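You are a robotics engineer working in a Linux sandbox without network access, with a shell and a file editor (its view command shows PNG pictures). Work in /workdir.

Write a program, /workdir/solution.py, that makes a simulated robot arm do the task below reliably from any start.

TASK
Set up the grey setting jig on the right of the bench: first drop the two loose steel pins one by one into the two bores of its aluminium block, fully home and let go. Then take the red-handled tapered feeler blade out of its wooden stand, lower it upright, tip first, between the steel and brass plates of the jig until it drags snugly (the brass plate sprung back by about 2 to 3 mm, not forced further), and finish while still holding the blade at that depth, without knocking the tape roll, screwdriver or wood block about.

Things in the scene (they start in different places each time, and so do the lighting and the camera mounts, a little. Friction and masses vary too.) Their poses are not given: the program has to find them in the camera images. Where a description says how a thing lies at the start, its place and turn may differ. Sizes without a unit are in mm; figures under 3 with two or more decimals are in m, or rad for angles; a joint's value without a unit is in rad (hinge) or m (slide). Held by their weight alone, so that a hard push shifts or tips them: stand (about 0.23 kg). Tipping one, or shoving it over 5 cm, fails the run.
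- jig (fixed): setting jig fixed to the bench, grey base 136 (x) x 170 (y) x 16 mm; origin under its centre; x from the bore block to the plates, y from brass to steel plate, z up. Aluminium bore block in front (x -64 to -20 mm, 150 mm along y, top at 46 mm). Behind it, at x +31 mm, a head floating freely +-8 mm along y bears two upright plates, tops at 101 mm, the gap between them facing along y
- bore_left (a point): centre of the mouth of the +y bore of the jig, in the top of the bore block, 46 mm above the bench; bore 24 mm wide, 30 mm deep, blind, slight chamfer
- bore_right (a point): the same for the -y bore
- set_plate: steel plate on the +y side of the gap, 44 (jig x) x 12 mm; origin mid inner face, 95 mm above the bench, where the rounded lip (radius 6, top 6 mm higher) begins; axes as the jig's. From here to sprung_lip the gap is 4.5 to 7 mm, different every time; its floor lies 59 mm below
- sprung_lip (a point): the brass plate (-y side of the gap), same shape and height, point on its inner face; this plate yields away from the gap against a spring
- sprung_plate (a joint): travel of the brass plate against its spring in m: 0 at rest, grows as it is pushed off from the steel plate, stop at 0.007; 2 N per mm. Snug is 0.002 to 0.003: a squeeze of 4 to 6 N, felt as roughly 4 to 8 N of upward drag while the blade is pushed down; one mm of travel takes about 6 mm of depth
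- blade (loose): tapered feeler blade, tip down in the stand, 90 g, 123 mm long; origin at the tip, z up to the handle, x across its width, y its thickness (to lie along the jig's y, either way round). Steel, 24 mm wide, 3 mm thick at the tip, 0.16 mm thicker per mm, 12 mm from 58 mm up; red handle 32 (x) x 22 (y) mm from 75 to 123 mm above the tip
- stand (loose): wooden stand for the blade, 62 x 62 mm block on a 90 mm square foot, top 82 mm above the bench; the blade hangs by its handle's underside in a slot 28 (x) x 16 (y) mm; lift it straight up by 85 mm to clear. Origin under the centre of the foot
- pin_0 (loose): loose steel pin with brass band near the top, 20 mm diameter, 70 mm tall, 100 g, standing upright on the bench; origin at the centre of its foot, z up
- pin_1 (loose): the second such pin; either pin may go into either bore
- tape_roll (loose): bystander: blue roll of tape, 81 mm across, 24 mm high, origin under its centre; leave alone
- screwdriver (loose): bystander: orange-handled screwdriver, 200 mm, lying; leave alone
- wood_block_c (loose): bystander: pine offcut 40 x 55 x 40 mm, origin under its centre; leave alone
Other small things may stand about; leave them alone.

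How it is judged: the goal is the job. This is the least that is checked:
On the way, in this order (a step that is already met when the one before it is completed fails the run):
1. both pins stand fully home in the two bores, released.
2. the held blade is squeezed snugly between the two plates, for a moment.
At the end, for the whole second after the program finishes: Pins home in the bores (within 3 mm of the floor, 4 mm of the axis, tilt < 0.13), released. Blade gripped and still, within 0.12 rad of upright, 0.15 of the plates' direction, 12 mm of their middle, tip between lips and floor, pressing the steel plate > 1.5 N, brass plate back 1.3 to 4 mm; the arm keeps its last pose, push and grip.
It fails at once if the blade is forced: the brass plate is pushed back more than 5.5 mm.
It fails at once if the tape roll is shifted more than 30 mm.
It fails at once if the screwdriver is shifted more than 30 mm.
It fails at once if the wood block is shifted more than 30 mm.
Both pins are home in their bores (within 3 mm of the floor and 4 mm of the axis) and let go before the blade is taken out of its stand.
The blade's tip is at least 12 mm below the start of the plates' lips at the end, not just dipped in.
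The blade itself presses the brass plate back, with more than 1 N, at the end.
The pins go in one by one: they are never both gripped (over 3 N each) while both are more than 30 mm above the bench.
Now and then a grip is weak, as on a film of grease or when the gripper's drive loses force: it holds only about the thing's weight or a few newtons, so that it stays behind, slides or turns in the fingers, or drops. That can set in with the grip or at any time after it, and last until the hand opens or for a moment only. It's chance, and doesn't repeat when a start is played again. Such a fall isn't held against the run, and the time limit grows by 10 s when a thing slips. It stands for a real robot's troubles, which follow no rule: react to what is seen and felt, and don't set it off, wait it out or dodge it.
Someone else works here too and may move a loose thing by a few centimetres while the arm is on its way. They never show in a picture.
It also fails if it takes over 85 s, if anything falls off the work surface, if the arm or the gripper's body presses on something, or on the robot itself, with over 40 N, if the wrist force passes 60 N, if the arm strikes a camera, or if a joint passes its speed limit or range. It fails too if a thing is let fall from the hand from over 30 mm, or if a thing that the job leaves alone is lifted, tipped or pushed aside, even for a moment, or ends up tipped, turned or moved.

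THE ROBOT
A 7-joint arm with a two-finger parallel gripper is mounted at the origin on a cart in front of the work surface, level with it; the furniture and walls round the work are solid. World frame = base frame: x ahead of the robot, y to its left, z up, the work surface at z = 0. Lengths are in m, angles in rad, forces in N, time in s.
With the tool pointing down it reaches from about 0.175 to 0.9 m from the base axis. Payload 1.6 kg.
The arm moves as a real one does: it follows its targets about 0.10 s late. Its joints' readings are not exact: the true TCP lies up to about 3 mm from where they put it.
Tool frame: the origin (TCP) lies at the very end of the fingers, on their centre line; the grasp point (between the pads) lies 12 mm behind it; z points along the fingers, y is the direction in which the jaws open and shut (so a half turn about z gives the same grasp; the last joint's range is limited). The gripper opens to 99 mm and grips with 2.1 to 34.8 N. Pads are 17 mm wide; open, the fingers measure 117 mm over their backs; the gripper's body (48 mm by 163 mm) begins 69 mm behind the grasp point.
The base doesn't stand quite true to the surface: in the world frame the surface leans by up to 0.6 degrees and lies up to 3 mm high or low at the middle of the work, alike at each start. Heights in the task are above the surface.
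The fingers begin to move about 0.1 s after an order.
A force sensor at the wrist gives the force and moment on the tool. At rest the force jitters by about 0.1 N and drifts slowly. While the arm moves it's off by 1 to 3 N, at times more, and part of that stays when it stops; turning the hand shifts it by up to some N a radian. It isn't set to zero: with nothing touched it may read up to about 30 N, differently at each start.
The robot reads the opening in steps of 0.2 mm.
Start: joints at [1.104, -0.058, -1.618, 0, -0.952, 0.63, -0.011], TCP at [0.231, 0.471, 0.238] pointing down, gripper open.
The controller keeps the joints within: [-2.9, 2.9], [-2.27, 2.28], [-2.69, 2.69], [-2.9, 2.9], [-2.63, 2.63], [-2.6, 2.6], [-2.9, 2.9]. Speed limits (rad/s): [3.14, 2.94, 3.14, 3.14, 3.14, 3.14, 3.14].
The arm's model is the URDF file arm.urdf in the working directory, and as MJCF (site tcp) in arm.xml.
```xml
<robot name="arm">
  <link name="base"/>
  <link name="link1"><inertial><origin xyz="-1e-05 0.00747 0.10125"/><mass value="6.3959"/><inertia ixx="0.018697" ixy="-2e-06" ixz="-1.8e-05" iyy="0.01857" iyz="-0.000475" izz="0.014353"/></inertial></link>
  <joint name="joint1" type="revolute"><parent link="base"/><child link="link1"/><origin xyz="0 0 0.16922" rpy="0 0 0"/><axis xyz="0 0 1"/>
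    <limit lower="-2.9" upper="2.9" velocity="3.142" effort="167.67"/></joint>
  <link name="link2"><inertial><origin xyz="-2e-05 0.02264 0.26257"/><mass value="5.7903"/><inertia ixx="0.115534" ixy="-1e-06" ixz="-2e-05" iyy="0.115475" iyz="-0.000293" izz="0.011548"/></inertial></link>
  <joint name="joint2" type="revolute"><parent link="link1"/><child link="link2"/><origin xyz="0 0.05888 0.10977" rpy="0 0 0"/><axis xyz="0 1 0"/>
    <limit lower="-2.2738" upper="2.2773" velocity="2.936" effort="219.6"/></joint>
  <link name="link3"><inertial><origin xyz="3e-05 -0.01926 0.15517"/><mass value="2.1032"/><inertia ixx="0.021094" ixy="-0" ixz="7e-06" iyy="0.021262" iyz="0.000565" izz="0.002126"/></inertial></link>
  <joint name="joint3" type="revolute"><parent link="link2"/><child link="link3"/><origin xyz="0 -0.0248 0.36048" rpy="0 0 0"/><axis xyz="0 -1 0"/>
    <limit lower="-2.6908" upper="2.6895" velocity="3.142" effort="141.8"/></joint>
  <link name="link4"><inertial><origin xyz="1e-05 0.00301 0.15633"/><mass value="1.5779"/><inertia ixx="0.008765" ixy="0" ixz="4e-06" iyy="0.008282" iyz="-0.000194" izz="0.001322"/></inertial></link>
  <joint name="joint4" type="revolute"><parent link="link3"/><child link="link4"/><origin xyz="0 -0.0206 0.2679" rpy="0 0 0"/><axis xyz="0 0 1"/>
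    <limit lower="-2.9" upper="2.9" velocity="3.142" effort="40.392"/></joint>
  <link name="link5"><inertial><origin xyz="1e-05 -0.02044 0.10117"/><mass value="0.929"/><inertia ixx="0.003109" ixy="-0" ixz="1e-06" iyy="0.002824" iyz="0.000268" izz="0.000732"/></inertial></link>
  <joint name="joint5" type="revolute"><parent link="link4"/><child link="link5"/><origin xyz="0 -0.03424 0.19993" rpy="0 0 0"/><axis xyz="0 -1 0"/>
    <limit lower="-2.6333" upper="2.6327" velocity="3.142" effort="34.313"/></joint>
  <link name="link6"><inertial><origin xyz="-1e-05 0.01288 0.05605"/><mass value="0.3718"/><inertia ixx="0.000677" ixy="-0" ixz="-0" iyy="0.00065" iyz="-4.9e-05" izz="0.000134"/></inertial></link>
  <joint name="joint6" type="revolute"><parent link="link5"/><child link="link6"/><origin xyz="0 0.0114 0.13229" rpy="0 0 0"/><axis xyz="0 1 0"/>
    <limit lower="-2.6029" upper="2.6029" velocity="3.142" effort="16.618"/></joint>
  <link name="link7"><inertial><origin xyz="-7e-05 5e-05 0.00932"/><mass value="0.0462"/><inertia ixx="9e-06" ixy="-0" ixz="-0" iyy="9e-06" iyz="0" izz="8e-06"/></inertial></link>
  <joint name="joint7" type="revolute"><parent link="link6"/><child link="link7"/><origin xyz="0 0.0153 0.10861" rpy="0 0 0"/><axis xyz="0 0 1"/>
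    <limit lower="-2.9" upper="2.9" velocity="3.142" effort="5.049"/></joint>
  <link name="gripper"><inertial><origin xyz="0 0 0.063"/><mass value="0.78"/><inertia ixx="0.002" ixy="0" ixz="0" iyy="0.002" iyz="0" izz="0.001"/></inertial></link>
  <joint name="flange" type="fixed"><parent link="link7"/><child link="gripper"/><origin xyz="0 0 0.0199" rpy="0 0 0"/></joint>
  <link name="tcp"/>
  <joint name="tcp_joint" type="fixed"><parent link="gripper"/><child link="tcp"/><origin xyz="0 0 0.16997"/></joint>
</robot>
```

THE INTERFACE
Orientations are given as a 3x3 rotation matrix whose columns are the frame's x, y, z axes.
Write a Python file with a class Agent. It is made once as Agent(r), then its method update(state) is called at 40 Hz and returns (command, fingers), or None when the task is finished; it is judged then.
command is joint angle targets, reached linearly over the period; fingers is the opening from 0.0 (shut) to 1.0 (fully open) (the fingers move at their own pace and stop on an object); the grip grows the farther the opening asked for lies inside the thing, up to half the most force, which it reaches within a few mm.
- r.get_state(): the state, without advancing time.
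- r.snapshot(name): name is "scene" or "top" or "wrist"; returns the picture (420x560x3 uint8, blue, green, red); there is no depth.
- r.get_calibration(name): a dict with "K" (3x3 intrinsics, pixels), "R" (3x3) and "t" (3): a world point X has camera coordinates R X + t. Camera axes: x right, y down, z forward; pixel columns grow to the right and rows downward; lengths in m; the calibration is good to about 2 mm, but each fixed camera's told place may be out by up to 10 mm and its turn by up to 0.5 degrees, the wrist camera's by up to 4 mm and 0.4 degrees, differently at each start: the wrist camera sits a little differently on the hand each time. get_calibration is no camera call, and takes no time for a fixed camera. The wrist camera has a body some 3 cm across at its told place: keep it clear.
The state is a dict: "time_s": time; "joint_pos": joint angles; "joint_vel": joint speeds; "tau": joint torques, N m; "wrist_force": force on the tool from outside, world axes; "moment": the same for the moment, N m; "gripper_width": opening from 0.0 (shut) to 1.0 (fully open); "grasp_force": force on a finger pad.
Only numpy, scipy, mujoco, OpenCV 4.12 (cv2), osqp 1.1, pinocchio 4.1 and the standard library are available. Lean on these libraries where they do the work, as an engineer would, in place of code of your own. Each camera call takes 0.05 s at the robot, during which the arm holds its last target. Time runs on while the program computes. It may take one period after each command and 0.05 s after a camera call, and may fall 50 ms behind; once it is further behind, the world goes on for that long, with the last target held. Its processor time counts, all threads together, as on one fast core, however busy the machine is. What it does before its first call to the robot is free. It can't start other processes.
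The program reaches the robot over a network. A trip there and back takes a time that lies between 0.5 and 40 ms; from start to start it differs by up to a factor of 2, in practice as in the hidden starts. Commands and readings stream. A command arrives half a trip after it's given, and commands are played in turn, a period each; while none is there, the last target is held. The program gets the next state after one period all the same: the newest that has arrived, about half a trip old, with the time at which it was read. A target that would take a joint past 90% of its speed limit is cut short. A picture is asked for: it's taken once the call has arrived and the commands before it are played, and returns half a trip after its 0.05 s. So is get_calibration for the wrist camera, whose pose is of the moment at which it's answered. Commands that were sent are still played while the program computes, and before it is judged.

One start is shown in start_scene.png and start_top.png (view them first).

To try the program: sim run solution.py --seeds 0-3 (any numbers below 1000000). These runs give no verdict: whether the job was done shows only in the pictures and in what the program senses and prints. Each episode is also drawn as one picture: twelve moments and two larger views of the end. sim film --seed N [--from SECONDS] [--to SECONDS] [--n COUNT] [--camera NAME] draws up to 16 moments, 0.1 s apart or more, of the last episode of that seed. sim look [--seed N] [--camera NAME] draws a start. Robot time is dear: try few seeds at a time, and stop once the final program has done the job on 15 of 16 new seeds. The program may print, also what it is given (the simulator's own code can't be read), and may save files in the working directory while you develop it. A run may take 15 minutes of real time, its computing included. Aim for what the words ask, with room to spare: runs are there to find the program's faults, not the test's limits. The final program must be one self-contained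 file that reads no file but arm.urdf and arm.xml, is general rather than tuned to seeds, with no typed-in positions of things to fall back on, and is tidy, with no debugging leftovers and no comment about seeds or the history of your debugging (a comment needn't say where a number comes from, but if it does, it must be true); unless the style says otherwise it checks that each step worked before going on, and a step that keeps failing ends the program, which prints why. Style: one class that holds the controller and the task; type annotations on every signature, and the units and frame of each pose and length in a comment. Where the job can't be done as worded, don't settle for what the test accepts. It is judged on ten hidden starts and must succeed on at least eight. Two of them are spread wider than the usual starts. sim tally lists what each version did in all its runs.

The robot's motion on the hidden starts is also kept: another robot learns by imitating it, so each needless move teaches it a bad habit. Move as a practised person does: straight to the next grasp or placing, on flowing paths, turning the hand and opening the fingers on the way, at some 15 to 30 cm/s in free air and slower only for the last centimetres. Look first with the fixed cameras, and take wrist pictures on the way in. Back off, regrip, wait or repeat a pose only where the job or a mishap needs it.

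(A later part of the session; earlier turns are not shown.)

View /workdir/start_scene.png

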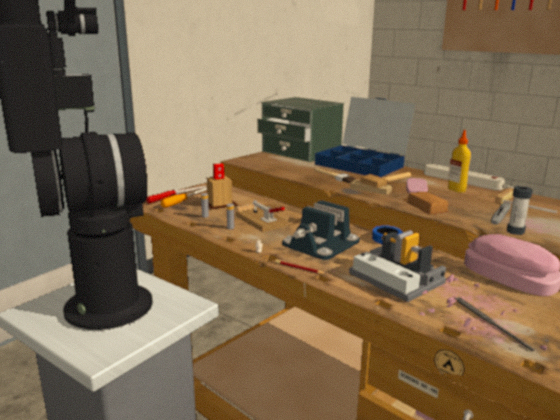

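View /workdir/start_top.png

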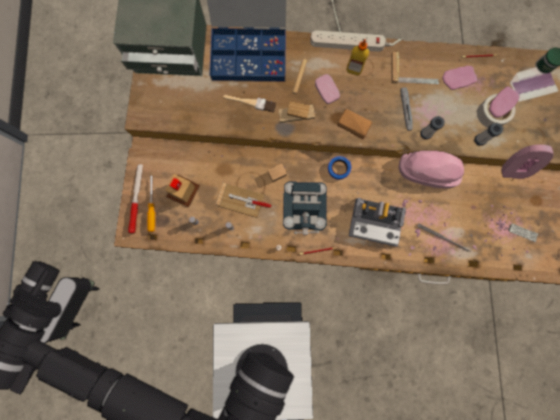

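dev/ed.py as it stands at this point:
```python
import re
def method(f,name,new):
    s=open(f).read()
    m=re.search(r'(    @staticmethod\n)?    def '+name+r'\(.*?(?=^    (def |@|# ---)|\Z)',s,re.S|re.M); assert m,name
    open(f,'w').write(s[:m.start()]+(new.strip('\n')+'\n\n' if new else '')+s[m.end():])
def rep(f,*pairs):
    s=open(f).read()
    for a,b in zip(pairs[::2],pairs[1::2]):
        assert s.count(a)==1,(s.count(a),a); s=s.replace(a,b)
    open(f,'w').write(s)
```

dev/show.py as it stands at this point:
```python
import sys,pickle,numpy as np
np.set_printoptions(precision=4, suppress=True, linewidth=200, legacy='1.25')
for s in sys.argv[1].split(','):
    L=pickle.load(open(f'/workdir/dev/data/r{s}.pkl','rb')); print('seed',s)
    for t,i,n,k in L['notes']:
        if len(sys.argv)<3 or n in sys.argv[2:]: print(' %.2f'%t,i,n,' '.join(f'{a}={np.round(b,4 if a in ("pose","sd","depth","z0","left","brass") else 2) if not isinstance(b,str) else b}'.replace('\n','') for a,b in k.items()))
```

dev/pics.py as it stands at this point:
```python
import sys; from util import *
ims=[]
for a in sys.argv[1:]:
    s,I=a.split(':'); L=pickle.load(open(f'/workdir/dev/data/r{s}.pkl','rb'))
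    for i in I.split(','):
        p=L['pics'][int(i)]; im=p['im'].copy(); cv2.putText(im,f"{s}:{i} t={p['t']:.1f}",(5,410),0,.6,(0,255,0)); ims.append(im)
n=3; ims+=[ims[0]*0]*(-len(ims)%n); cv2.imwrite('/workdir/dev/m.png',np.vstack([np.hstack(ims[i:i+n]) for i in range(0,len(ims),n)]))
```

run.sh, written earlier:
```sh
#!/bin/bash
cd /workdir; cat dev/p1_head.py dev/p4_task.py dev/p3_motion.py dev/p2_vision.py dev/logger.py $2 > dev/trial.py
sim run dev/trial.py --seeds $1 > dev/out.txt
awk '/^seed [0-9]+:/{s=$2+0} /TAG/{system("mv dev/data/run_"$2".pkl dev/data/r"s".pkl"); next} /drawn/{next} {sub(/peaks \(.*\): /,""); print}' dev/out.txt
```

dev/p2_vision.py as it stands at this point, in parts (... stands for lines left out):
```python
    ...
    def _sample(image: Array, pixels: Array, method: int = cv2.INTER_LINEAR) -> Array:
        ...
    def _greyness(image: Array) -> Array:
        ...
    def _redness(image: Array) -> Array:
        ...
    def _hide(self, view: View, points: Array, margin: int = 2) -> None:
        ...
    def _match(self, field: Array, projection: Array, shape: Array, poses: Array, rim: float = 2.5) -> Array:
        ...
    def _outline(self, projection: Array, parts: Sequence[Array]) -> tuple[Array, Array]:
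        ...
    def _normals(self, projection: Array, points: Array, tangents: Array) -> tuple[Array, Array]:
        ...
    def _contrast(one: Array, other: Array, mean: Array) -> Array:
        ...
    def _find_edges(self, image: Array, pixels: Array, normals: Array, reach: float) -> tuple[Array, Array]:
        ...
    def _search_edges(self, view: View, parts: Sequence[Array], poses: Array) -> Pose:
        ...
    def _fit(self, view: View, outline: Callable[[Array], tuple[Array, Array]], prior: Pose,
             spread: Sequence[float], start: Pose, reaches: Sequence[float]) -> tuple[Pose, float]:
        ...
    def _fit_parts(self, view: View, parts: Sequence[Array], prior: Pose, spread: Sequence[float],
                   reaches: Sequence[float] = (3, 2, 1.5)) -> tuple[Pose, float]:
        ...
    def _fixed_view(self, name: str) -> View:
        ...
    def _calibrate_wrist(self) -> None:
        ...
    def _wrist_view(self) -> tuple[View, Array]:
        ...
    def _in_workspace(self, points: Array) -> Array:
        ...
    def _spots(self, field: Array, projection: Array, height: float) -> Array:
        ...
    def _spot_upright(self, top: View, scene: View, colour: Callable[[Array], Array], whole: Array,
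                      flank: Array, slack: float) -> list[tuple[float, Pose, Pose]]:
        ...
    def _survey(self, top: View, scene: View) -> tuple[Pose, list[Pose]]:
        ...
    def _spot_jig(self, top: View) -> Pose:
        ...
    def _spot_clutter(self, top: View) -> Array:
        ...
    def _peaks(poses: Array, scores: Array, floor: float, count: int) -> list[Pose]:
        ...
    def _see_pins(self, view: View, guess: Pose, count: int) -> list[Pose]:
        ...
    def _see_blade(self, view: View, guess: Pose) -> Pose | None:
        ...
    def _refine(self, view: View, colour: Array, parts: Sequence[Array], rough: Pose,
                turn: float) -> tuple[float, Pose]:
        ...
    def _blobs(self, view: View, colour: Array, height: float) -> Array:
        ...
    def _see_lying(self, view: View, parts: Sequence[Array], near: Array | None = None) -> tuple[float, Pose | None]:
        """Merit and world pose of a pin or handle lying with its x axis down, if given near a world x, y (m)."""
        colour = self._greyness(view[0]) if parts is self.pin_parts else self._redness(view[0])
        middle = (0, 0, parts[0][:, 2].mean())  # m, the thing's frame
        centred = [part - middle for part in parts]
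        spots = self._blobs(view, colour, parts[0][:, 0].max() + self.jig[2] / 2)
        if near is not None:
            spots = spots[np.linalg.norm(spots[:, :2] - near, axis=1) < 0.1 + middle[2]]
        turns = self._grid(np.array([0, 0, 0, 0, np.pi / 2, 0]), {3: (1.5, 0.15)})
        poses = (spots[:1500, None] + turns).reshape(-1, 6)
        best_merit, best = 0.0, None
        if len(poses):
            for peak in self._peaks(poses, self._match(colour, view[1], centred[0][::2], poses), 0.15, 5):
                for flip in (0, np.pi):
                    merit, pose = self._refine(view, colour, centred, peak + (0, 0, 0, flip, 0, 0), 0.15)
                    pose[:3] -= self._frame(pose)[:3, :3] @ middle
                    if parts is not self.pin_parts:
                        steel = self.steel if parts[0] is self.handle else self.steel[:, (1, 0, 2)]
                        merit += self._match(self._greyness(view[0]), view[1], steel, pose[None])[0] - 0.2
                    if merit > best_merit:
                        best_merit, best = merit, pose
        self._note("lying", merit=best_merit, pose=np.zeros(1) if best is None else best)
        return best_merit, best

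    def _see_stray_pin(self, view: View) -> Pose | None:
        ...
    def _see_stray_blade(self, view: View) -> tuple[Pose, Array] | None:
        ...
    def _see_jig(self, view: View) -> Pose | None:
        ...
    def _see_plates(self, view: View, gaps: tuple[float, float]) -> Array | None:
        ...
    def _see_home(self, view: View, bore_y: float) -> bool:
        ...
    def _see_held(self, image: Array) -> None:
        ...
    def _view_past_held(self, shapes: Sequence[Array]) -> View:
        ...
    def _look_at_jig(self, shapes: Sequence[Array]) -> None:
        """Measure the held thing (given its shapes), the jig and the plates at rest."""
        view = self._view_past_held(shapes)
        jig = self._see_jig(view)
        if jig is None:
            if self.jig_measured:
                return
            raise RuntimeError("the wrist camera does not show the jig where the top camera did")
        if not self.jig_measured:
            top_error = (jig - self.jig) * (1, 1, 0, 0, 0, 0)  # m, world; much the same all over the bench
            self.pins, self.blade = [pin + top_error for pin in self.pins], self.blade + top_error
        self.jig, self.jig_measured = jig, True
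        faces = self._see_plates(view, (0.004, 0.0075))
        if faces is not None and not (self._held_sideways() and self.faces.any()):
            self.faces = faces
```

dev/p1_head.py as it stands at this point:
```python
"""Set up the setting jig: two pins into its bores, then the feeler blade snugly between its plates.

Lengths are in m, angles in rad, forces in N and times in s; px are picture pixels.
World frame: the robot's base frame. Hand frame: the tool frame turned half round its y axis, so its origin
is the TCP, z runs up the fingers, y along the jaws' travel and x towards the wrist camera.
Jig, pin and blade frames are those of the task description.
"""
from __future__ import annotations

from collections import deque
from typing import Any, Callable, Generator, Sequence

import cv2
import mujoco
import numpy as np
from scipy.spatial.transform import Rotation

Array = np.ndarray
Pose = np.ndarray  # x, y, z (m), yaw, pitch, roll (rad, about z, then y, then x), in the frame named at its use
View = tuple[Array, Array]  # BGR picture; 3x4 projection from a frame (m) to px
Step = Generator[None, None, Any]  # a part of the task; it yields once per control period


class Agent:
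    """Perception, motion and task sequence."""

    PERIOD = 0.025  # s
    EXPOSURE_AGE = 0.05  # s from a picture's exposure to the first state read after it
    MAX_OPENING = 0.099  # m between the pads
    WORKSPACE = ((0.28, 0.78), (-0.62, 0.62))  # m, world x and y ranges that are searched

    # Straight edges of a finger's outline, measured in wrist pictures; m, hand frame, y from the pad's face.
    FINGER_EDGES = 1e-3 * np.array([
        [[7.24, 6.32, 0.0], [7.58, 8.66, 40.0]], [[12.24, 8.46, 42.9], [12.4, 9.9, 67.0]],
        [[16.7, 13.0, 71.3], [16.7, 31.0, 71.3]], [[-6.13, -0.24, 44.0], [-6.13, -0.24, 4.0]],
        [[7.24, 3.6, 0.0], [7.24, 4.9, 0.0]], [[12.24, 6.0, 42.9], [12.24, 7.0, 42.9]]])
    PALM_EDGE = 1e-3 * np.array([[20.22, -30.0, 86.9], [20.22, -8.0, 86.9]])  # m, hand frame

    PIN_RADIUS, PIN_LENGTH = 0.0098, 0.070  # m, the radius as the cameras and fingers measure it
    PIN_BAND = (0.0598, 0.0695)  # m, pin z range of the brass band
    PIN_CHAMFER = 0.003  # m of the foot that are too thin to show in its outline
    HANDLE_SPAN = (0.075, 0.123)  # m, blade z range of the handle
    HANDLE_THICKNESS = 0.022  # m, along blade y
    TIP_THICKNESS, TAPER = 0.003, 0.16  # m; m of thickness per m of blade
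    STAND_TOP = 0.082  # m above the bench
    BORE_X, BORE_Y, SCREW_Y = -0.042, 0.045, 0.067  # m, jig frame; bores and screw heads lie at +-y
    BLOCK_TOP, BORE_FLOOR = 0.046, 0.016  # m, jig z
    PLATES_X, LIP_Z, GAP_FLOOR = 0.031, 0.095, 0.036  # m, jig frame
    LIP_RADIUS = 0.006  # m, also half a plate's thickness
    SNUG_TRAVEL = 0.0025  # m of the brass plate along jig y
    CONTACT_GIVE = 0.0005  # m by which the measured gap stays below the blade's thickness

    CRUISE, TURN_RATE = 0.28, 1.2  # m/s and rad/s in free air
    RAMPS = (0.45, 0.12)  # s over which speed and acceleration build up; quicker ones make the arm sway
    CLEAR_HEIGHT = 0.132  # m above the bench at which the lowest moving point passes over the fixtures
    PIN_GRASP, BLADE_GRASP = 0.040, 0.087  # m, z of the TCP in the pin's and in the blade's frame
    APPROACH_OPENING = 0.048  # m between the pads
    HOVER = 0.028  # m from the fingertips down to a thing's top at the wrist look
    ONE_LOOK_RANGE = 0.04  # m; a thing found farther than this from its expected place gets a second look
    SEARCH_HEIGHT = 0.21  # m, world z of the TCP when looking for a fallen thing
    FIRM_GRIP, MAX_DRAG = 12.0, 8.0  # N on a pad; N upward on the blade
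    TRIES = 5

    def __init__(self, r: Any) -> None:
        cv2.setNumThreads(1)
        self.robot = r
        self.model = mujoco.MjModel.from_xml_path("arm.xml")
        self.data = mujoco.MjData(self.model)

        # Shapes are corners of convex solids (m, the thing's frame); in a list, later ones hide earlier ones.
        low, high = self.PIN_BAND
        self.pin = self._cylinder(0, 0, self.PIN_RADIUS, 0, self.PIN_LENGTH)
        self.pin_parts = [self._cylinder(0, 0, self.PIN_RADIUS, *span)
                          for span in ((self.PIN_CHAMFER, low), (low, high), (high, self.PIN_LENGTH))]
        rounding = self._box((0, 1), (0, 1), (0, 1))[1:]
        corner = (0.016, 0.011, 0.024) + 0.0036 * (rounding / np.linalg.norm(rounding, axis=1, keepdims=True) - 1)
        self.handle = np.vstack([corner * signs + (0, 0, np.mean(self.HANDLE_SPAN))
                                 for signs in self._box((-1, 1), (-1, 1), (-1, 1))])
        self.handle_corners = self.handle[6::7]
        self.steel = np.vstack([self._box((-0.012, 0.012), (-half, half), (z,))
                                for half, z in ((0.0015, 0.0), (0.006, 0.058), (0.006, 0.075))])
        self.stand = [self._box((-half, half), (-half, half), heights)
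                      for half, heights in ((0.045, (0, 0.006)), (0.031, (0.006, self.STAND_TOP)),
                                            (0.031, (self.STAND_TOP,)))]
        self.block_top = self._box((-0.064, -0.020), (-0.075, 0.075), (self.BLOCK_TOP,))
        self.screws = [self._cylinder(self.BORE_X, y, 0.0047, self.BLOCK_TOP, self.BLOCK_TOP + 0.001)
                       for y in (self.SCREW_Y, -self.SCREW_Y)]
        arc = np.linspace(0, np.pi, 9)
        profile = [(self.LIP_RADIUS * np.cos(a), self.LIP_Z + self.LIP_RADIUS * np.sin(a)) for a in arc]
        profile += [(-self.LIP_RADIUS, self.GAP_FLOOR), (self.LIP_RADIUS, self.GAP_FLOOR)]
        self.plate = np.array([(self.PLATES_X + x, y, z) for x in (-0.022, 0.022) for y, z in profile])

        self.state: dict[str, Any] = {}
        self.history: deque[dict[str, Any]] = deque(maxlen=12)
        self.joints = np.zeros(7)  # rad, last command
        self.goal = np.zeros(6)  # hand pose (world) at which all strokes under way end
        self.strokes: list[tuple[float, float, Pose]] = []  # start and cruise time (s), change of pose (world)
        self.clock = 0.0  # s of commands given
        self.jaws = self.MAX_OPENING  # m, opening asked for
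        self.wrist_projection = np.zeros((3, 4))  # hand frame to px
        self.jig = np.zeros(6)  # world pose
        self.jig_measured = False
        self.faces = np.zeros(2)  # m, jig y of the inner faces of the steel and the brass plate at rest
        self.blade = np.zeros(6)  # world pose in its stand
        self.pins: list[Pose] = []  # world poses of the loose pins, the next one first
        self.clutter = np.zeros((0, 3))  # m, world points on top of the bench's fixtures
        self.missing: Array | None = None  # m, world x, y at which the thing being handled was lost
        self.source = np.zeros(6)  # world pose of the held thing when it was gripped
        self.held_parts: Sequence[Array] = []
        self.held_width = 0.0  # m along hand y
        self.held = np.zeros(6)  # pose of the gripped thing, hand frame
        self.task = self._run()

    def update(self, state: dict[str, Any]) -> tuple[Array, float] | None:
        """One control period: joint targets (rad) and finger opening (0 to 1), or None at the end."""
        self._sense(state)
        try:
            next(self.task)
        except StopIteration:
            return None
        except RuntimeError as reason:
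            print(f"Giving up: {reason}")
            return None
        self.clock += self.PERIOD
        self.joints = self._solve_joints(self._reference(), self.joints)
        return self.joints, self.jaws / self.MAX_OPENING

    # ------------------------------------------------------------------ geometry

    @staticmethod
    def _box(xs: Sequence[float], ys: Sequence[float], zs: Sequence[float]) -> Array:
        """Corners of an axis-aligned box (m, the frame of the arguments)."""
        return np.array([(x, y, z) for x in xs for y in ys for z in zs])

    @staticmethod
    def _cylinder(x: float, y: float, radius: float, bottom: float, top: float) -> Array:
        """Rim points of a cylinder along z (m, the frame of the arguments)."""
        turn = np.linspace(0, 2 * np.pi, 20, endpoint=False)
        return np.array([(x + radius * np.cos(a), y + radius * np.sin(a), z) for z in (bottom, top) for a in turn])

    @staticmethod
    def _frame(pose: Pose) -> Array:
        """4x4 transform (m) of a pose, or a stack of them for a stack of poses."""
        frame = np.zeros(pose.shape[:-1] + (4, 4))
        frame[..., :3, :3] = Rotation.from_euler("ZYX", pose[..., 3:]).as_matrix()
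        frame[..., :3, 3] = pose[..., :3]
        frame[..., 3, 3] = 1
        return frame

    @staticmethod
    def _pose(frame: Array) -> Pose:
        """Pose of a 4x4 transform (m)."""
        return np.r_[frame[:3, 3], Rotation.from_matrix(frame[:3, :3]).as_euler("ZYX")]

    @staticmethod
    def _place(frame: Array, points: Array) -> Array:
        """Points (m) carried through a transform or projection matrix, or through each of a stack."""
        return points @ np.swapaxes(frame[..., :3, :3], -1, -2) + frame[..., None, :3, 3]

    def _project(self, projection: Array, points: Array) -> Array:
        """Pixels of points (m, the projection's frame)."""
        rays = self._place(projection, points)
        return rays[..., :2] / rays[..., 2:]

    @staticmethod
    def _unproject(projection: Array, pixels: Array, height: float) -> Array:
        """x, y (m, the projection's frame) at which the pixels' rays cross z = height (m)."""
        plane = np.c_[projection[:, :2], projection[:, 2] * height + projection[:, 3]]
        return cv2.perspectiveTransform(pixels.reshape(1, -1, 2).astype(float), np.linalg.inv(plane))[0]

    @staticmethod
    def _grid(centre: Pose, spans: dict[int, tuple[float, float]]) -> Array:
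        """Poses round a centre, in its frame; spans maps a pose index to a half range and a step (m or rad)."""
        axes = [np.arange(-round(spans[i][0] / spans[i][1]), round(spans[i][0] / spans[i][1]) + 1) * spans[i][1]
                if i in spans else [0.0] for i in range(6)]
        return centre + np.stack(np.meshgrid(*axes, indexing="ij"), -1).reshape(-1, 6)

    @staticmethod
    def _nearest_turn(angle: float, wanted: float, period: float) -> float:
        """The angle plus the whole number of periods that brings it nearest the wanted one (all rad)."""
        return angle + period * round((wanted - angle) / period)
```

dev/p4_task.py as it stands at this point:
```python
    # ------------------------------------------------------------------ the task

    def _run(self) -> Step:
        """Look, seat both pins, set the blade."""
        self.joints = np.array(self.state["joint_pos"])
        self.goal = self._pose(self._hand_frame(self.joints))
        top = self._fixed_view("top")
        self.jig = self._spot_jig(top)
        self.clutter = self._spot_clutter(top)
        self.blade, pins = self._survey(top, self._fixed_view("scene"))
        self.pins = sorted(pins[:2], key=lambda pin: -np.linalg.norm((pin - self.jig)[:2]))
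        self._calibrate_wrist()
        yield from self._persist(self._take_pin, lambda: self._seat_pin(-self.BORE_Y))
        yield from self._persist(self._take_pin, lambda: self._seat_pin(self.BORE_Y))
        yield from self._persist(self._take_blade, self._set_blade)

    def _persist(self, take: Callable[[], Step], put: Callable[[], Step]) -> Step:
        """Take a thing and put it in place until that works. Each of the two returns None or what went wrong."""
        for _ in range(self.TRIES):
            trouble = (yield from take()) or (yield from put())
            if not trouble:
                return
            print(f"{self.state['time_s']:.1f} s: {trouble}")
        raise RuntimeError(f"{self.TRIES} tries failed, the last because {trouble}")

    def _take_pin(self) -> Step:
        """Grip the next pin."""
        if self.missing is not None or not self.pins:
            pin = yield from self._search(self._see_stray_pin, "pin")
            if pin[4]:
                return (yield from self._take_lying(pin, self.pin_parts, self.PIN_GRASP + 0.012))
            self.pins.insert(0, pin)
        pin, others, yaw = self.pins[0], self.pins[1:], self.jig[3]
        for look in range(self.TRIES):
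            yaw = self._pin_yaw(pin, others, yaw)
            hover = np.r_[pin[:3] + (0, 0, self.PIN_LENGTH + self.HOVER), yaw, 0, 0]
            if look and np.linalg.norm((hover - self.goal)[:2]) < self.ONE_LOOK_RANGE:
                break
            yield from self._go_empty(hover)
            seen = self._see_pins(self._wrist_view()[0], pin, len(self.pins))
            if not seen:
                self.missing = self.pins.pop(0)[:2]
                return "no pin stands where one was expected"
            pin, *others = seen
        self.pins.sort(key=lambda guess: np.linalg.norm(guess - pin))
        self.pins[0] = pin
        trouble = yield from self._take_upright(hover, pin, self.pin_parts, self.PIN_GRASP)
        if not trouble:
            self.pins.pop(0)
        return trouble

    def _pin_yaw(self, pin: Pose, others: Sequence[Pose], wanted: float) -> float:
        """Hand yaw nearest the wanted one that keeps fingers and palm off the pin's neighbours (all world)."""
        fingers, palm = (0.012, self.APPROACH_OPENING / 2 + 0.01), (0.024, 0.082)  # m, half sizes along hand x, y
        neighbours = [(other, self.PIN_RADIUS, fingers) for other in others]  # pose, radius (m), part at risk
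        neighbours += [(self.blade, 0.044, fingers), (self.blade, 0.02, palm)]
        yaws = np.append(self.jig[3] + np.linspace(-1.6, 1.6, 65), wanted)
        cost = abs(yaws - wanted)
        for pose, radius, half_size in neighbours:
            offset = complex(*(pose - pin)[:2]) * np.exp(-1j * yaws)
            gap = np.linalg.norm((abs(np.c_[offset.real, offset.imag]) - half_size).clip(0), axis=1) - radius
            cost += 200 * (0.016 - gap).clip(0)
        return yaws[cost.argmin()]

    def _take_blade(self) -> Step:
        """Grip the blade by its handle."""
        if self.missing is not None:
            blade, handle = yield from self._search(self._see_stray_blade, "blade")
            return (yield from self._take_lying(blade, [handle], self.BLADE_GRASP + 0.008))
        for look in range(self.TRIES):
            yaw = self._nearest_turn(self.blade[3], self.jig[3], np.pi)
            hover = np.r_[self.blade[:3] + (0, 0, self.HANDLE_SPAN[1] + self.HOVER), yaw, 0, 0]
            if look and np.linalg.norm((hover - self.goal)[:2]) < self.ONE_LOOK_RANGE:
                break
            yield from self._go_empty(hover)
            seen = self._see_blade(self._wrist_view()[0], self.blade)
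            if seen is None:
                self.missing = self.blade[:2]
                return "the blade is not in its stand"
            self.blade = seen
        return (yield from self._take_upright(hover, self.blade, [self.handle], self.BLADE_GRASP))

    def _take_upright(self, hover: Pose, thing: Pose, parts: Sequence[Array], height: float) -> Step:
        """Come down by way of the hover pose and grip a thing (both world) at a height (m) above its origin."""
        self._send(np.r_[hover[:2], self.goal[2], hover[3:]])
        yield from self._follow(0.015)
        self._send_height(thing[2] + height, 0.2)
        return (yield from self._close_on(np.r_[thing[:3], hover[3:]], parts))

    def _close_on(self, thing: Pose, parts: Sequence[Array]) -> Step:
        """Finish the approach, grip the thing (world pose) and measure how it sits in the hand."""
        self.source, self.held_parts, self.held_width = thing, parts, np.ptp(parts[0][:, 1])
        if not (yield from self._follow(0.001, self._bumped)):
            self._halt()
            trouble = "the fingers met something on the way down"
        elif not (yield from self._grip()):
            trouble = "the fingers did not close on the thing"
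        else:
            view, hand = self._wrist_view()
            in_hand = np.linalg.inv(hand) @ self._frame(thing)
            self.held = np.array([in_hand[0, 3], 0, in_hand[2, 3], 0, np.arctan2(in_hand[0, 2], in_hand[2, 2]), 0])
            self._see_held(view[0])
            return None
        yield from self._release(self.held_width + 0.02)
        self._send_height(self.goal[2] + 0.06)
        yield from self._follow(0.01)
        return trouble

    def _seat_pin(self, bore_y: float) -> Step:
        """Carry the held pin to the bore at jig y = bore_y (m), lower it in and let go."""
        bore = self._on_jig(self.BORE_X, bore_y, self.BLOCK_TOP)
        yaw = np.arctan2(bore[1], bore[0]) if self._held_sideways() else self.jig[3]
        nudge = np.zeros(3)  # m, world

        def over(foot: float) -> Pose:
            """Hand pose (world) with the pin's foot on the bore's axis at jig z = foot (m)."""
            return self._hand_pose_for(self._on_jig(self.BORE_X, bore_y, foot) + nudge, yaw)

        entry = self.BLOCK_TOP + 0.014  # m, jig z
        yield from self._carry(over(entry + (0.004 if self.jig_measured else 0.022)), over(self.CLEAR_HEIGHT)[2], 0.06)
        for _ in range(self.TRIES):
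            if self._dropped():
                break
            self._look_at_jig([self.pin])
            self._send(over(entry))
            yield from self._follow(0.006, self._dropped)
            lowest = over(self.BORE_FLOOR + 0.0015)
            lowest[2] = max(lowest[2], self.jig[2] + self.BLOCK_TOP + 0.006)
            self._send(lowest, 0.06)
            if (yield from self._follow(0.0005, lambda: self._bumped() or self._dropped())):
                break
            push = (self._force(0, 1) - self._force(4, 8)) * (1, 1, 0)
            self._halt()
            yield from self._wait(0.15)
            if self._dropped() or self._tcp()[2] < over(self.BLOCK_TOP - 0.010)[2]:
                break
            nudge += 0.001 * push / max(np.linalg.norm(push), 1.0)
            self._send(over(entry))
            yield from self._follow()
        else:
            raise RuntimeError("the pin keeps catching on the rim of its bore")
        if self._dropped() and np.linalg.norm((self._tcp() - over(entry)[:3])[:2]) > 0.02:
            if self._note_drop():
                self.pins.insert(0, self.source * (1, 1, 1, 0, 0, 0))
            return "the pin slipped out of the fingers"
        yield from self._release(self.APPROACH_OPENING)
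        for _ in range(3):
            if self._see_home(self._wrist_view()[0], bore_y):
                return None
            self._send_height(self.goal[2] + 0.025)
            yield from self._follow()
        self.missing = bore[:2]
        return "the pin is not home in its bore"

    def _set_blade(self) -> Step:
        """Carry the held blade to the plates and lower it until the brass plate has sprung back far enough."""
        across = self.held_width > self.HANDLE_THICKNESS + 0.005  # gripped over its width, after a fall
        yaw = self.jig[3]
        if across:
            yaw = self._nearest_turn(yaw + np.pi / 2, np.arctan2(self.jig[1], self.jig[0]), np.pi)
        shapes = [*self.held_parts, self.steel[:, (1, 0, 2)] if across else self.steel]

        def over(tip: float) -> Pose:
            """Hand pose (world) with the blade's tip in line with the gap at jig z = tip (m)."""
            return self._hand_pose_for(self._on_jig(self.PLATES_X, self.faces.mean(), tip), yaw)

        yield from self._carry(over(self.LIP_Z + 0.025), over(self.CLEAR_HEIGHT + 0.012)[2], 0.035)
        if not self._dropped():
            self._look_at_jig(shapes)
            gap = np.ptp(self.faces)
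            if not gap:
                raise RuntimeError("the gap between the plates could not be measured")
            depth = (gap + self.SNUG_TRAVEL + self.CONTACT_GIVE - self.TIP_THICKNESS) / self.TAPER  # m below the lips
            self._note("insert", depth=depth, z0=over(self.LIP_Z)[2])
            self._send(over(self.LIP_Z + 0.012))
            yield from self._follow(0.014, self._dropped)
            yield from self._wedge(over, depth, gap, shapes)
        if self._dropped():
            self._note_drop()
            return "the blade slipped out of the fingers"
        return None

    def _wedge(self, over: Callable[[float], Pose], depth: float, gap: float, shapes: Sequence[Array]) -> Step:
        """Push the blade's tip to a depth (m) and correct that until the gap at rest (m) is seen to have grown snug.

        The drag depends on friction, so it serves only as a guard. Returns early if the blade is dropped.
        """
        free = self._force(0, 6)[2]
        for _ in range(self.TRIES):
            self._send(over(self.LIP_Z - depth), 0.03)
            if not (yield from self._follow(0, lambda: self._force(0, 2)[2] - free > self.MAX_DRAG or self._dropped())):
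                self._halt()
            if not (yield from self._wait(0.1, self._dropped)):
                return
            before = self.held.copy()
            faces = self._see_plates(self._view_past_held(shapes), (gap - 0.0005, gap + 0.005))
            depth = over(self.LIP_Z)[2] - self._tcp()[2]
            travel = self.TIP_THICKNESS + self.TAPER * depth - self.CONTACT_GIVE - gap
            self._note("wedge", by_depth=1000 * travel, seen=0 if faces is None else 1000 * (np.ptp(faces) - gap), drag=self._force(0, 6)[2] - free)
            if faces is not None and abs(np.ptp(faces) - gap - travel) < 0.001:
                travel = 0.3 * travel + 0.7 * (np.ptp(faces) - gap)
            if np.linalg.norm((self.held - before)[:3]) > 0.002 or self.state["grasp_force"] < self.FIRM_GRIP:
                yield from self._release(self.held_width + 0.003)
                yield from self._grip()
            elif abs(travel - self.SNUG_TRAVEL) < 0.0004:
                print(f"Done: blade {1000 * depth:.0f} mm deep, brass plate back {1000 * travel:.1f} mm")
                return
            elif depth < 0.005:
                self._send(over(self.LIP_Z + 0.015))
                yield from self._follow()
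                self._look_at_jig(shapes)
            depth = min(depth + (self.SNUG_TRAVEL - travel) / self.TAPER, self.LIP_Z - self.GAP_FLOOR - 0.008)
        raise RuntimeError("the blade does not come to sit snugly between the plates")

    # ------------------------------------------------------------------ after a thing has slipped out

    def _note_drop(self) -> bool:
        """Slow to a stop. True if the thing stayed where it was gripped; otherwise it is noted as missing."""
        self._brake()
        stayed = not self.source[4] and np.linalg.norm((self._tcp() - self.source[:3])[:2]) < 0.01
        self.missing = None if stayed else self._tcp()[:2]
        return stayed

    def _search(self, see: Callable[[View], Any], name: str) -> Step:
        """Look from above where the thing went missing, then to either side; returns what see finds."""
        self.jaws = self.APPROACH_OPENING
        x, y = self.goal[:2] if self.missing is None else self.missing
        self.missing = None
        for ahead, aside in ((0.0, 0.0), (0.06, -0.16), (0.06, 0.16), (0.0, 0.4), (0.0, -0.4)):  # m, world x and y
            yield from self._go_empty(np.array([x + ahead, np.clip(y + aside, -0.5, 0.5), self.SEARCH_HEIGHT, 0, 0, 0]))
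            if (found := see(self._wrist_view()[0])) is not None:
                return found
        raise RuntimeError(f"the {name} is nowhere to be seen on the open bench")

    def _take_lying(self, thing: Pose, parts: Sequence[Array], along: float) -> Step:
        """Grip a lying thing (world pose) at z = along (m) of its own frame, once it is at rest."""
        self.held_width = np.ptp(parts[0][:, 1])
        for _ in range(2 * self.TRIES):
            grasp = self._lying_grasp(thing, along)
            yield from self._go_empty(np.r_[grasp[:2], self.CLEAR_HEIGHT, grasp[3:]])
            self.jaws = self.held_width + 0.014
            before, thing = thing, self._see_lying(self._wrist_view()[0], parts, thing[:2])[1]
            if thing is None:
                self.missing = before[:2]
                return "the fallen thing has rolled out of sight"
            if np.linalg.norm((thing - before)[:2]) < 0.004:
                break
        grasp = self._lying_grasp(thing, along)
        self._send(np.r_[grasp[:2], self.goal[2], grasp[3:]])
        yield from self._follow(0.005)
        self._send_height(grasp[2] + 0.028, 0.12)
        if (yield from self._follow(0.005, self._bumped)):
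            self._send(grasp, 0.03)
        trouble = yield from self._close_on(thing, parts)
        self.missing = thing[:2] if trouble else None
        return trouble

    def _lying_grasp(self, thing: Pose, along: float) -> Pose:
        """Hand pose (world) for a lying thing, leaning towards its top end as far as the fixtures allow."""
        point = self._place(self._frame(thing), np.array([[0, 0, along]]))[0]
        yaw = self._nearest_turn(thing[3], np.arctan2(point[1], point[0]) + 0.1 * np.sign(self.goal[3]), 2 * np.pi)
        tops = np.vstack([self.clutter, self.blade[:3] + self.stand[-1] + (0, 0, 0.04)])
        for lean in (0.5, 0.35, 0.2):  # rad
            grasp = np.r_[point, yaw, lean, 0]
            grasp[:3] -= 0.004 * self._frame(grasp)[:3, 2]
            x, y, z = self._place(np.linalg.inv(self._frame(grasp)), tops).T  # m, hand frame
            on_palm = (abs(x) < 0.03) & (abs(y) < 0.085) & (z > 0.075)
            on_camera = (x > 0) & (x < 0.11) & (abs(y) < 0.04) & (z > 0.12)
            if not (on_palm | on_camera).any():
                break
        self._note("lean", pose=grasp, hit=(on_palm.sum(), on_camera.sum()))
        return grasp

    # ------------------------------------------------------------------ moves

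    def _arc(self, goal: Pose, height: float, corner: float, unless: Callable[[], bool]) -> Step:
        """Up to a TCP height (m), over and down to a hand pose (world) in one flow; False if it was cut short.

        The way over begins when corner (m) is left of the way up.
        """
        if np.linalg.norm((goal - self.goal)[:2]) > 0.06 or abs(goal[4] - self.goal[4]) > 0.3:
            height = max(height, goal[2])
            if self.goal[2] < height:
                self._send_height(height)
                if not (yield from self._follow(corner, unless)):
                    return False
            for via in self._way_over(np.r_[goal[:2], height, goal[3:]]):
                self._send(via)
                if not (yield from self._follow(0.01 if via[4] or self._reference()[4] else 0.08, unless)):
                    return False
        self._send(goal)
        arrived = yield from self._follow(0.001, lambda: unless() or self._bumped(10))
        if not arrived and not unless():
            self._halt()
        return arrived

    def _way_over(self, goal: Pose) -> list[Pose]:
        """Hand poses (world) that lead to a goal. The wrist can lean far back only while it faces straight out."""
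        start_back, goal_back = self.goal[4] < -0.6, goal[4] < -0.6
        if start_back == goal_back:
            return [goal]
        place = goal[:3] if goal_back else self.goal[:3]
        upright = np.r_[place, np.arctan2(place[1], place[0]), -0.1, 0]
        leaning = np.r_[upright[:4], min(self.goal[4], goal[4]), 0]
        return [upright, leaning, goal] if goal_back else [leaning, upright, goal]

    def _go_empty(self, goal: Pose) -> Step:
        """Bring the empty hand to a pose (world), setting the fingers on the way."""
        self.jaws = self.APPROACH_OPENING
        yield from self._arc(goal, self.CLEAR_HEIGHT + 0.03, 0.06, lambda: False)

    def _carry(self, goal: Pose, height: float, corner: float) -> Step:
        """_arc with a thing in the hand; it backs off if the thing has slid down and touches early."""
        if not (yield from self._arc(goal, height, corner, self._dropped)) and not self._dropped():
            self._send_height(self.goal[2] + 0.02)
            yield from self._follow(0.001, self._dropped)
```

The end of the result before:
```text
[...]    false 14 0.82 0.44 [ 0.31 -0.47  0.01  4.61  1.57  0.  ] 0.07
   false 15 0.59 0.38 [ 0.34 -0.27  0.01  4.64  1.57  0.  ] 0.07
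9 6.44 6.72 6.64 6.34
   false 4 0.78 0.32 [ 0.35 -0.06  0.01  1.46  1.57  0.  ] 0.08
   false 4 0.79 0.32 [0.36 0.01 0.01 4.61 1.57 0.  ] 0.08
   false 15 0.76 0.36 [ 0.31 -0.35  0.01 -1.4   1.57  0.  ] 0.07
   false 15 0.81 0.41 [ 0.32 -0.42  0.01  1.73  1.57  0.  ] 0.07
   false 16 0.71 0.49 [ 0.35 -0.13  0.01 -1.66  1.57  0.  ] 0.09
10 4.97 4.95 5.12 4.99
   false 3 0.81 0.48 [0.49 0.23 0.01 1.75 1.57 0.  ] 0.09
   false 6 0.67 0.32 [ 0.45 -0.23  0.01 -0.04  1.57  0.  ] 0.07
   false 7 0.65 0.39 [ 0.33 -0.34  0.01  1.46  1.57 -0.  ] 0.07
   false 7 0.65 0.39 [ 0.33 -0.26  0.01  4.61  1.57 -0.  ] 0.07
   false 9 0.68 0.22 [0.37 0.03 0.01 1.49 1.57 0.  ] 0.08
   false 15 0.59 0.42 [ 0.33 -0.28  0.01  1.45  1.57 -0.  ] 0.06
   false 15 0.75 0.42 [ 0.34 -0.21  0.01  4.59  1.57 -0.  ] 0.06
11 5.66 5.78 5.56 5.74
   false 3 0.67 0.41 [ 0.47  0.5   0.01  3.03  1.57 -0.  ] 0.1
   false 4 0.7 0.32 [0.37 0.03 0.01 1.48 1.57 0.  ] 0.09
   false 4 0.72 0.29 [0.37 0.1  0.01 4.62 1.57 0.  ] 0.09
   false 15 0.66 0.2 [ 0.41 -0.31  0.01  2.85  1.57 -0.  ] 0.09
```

```bash
cd /workdir/dev; python3 - <<'E'
from ed import *
rep('p2_vision.py','''                    if parts is not self.pin_parts:
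''','''                    if parts is self.pin_parts:
                        marks = self._box((-0.009,), (-0.003, 0, 0.003), (0.05, np.mean(self.PIN_BAND)))  # m, pin frame
                        seen = self._sample(colour, self._project(view[1] @ self._frame(pose), marks).reshape(3, 2, 2))
                        merit += min(np.mean(seen[:, 0] - seen[:, 1]) - 0.55, 0) - 0.05
                    else:
''',"steel, pose[None])[0] - 0.2","steel, pose[None])[0] - 0.35",
'''        if faces is not None and not (self._held_sideways() and self.faces.any()):
            self.faces = faces
''','''        if faces is not None:
            self.faces.append(faces)
''')
rep('p1_head.py',"self.faces = np.zeros(2)  # m, jig y of the inner faces of the steel and the brass plate at rest","self.faces: list[Array] = []  # m, jig y of the resting steel and brass plates' inner faces, per look")
rep('p4_task.py',"self.faces.mean(), tip)","self.faces[-1].mean(), tip)",'''            gap = np.ptp(self.faces)
            if not gap:
                raise RuntimeError("the gap between the plates could not be measured")
''','''            gap = np.median(np.ptp([*self.faces, self.faces[-1]], axis=1))  # m; the look in line with it counts twice
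''','''        across = self.held_width''','''        if not self.faces:
            raise RuntimeError("the gap between the plates could not be measured")
        across = self.held_width''')
E
cat > inj.py <<'E'

_Logged = Agent
class Agent(_Logged):
    DROP = {0: 0.08}   # carry number -> distance from the source at which the fingers let go
    n = -1; until = 0
    def _carry(s, *a):
        s.n += 1; yield from super()._carry(*a)
    def update(s, st):
        out = super().update(st)
        if out and s.n in s.DROP and np.linalg.norm((s._tcp() - s.source[:3])[:2]) > s.DROP[s.n]:
            s.DROP = {k: v for k, v in s.DROP.items() if k != s.n}; s.until = st['time_s'] + 0.2; print('INJECT', st['time_s'])
        return (out[0], 0.27) if out and st['time_s'] < s.until else out
E
./run.sh 12-14 dev/inj.py; python3 show.py 12,13,14 lying lean held home; python3 pics.py 12:5,-3,-2 13:5,-3,-2 14:5,-3,-2
```

```text
seed 12: ran (32.81 s, 0.53 s of it while the program computed)
  {'wrist_N': 16.92, 'joint_speed': 0.34}
  printed:
    INJECT 5.025
    5.5 s: the pin slipped out of the fingers
    11.3 s: the fingers met something on the way down
    18.0 s: the fingers met something on the way down
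    24.6 s: the fingers met something on the way down
    31.3 s: the fingers met something on the way down
    Giving up: 5 tries failed, the last because the fingers met something on the way down
seed 13: ran (42.33 s, 0.74 s of it while the program computed)
  {'wrist_N': 18.6, 'joint_speed': 0.36}; upsets: ['pin_0 was moved 32 mm at 1.5 s']
  printed:
    INJECT 5.2333
    5.6 s: the pin slipped out of the fingers
    13.5 s: the fingers met something on the way down
    22.7 s: the fingers met something on the way down
    31.8 s: the fingers met something on the way down
    40.8 s: the fingers met something on the way down
    Giving up: 5 tries failed, the last because the fingers met something on the way down
seed 14: ran (33.11 s, 0.57 s of it while the program computed)
  {'wrist_N': 15.68, 'joint_speed': 0.37}
  printed:
    INJECT 5.0417
    5.4 s: the pin slipped out of the fingers
    11.4 s: the fingers met something on the way down
    18.1 s: the fingers met something on the way down
    24.9 s: the fingers met something on the way down
    31.6 s: the fingers met something on the way down
    Giving up: 5 tries failed, the last because the fingers met something on the way down
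3 run
seed 12
 3.80 4 held support=1.0 pose=[-0.0004 -0.0001 -0.0406 -0.      0.0076  0.    ] d=[-0.27 -0.1  -0.46 -0.    7.27  0.  ]
 6.48 5 lying merit=0.29 pose=[ 0.438  -0.0378  0.0101 -1.5454  1.5708  0.    ]
 6.48 5 lean pose=[ 0.4393 -0.089   0.0062 -1.5454  0.2     0.    ] hit=[35  0]
 8.37 6 lying merit=0.44 pose=[ 0.439  -0.0383  0.0097 -1.55    1.5708  0.    ]
 8.37 6 lean pose=[ 0.4401 -0.0895  0.0058 -1.55    0.2     0.    ] hit=[31  0]
 13.14 7 lying merit=0.29 pose=[ 0.4377 -0.0364  0.0095 -1.5402  1.5708  0.    ]
 13.14 7 lean pose=[ 0.4393 -0.0876  0.0055 -1.5402  0.2     0.    ] hit=[29  0]
 15.03 8 lying merit=0.44 pose=[ 0.4392 -0.0383  0.0096 -1.5529  1.5708  0.    ]
 15.03 8 lean pose=[ 0.4401 -0.0895  0.0056 -1.5529  0.2     0.    ] hit=[31  0]
 19.80 9 lying merit=0.28 pose=[ 0.4377 -0.0364  0.0095 -1.5394  1.5708  0.    ]
 19.80 9 lean pose=[ 0.4393 -0.0876  0.0055 -1.5394  0.2     0.    ] hit=[29  0]
 21.69 10 lying merit=0.44 pose=[ 0.4392 -0.0383  0.0097 -1.5538  1.5708  0.    ]
 21.69 10 lean pose=[ 0.4401 -0.0895  0.0057 -1.5538  0.2     0.    ] hit=[31  0]
 26.48 11 lying merit=0.27 pose=[ 0.4378 -0.0364  0.0094 -1.5448  1.5708  0.    ]
 26.48 11 lean pose=[ 0.4391 -0.0876  0.0055 -1.5448  0.2     0.    ] hit=[29  0]
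 28.38 12 lying merit=0.44 pose=[ 0.4391 -0.0381  0.0096 -1.5511  1.5708  0.    ]
 28.38 12 lean pose=[ 0.4401 -0.0893  0.0057 -1.5511  0.2     0.    ] hit=[31  0]
seed 13
 3.98 4 held support=1.0 pose=[ 0.0001  0.     -0.0401  0.     -0.0023 -0.    ] d=[ 0.22  0.01 -0.02  0.   -2.42 -0.  ]
 6.70 5 lying merit=0.17 pose=[ 0.4516 -0.0301  0.0099  4.0631  1.5708 -0.    ]
 6.70 5 lean pose=[0.448  0.0709 0.048  0.     0.5    0.    ] hit=[0 0]
 8.28 6 lying merit=0.12 pose=[ 0.4539 -0.0254  0.0099  4.0586  1.5708 -0.    ]
 8.28 6 lean pose=[ 0.4228 -0.0661  0.006  -2.2246  0.2     0.    ] hit=[15  0]
 11.13 7 lying merit=0.44 pose=[ 0.4526 -0.0287  0.0103  4.0562  1.5708 -0.    ]
 11.13 7 lean pose=[ 0.4213 -0.0693  0.0064 -2.2269  0.2     0.    ] hit=[14  0]
 15.90 8 lying merit=0.12 pose=[ 0.451  -0.03    0.0099  4.0566  1.5708 -0.    ]
 15.90 8 lean pose=[ 0.4483  0.0714  0.0481 -0.      0.5     0.    ] hit=[0 0]
 17.40 9 lying merit=0.2 pose=[ 0.4538 -0.0255  0.0096  4.0584  1.5708 -0.    ]
 17.40 9 lean pose=[ 0.4227 -0.0661  0.0057 -2.2248  0.2     0.    ] hit=[15  0]
 20.26 10 lying merit=0.43 pose=[ 0.4525 -0.0288  0.0104  4.0555  1.5708 -0.    ]
 20.26 10 lean pose=[ 0.4212 -0.0694  0.0065 -2.2277  0.2     0.    ] hit=[14  0]
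 25.04 11 lying merit=0.16 pose=[ 0.4504 -0.0312  0.0101  4.0482  1.5708 -0.    ]
 25.04 11 lean pose=[ 0.4483  0.0714  0.0481 -0.      0.5     0.    ] hit=[0 0]
 26.53 12 lying merit=0.15 pose=[ 0.4539 -0.0254  0.0095  4.0561  1.5708 -0.    ]
 26.53 12 lean pose=[ 0.4227 -0.066   0.0056 -2.2271  0.2     0.    ] hit=[15  0]
 29.39 13 lying merit=0.44 pose=[ 0.4525 -0.0287  0.0103  4.0573  1.5708 -0.    ]
 29.39 13 lean pose=[ 0.4213 -0.0693  0.0064 -2.2259  0.2     0.    ] hit=[14  0]
 34.12 14 lying merit=0.16 pose=[ 0.4507 -0.0304  0.01    4.0571  1.5708 -0.    ]
 34.12 14 lean pose=[ 0.4483  0.0714  0.0481 -0.      0.5     0.    ] hit=[0 0]
 35.62 15 lying merit=0.16 pose=[ 0.4538 -0.0255  0.0096  4.0576  1.5708 -0.    ]
 35.62 15 lean pose=[ 0.4226 -0.0662  0.0057 -2.2255  0.2     0.    ] hit=[15  0]
 38.48 16 lying merit=0.45 pose=[ 0.4525 -0.0288  0.0105  4.0552  1.5708 -0.    ]
 38.48 16 lean pose=[ 0.4212 -0.0693  0.0066 -2.228   0.2     0.    ] hit=[14  0]
seed 14
 3.79 4 held support=0.97 pose=[ 0.0004 -0.0002 -0.0397 -0.      0.0023  0.    ] d=[ 0.5  -0.17  0.39 -0.    2.04  0.  ]
 6.52 5 lying merit=0.2 pose=[ 0.4374 -0.0378  0.0093 -1.5592  1.5708  0.    ]
 6.52 5 lean pose=[ 0.438  -0.089   0.0054 -1.5592  0.2     0.    ] hit=[42  0]
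 8.42 6 lying merit=0.37 pose=[ 0.4376 -0.0388  0.01    4.7236  1.5708 -0.    ]
 8.42 6 lean pose=[ 0.4382 -0.09    0.0061 -1.5596  0.2     0.    ] hit=[42  0]
 13.24 7 lying merit=0.2 pose=[ 0.4372 -0.0371  0.0093 -1.5601  1.5708  0.    ]
 13.24 7 lean pose=[ 0.4378 -0.0883  0.0053 -1.5601  0.2     0.    ] hit=[42  0]
 15.15 8 lying merit=0.35 pose=[ 0.4377 -0.0388  0.0101  4.7233  1.5708 -0.    ]
 15.15 8 lean pose=[ 0.4382 -0.09    0.0062 -1.5599  0.2     0.    ] hit=[42  0]
 19.98 9 lying merit=0.2 pose=[ 0.4374 -0.0372  0.0094 -1.564   1.5708  0.    ]
 19.98 9 lean pose=[ 0.4377 -0.0884  0.0055 -1.564   0.2     0.    ] hit=[42  0]
 21.90 10 lying merit=0.35 pose=[ 0.4377 -0.0387  0.0099  4.7224  1.5708 -0.    ]
 21.90 10 lean pose=[ 0.4382 -0.0899  0.006  -1.5607  0.2     0.    ] hit=[42  0]
 26.73 11 lying merit=0.21 pose=[ 0.4372 -0.0371  0.0093 -1.5588  1.5708  0.    ]
 26.73 11 lean pose=[ 0.4378 -0.0883  0.0054 -1.5588  0.2     0.    ] hit=[42  0]
 28.62 12 lying merit=0.36 pose=[ 0.4376 -0.0387  0.0099  4.7243  1.5708 -0.    ]
 28.62 12 lean pose=[ 0.4382 -0.0899  0.006  -1.5589  0.2     0.    ] hit=[42  0]
```

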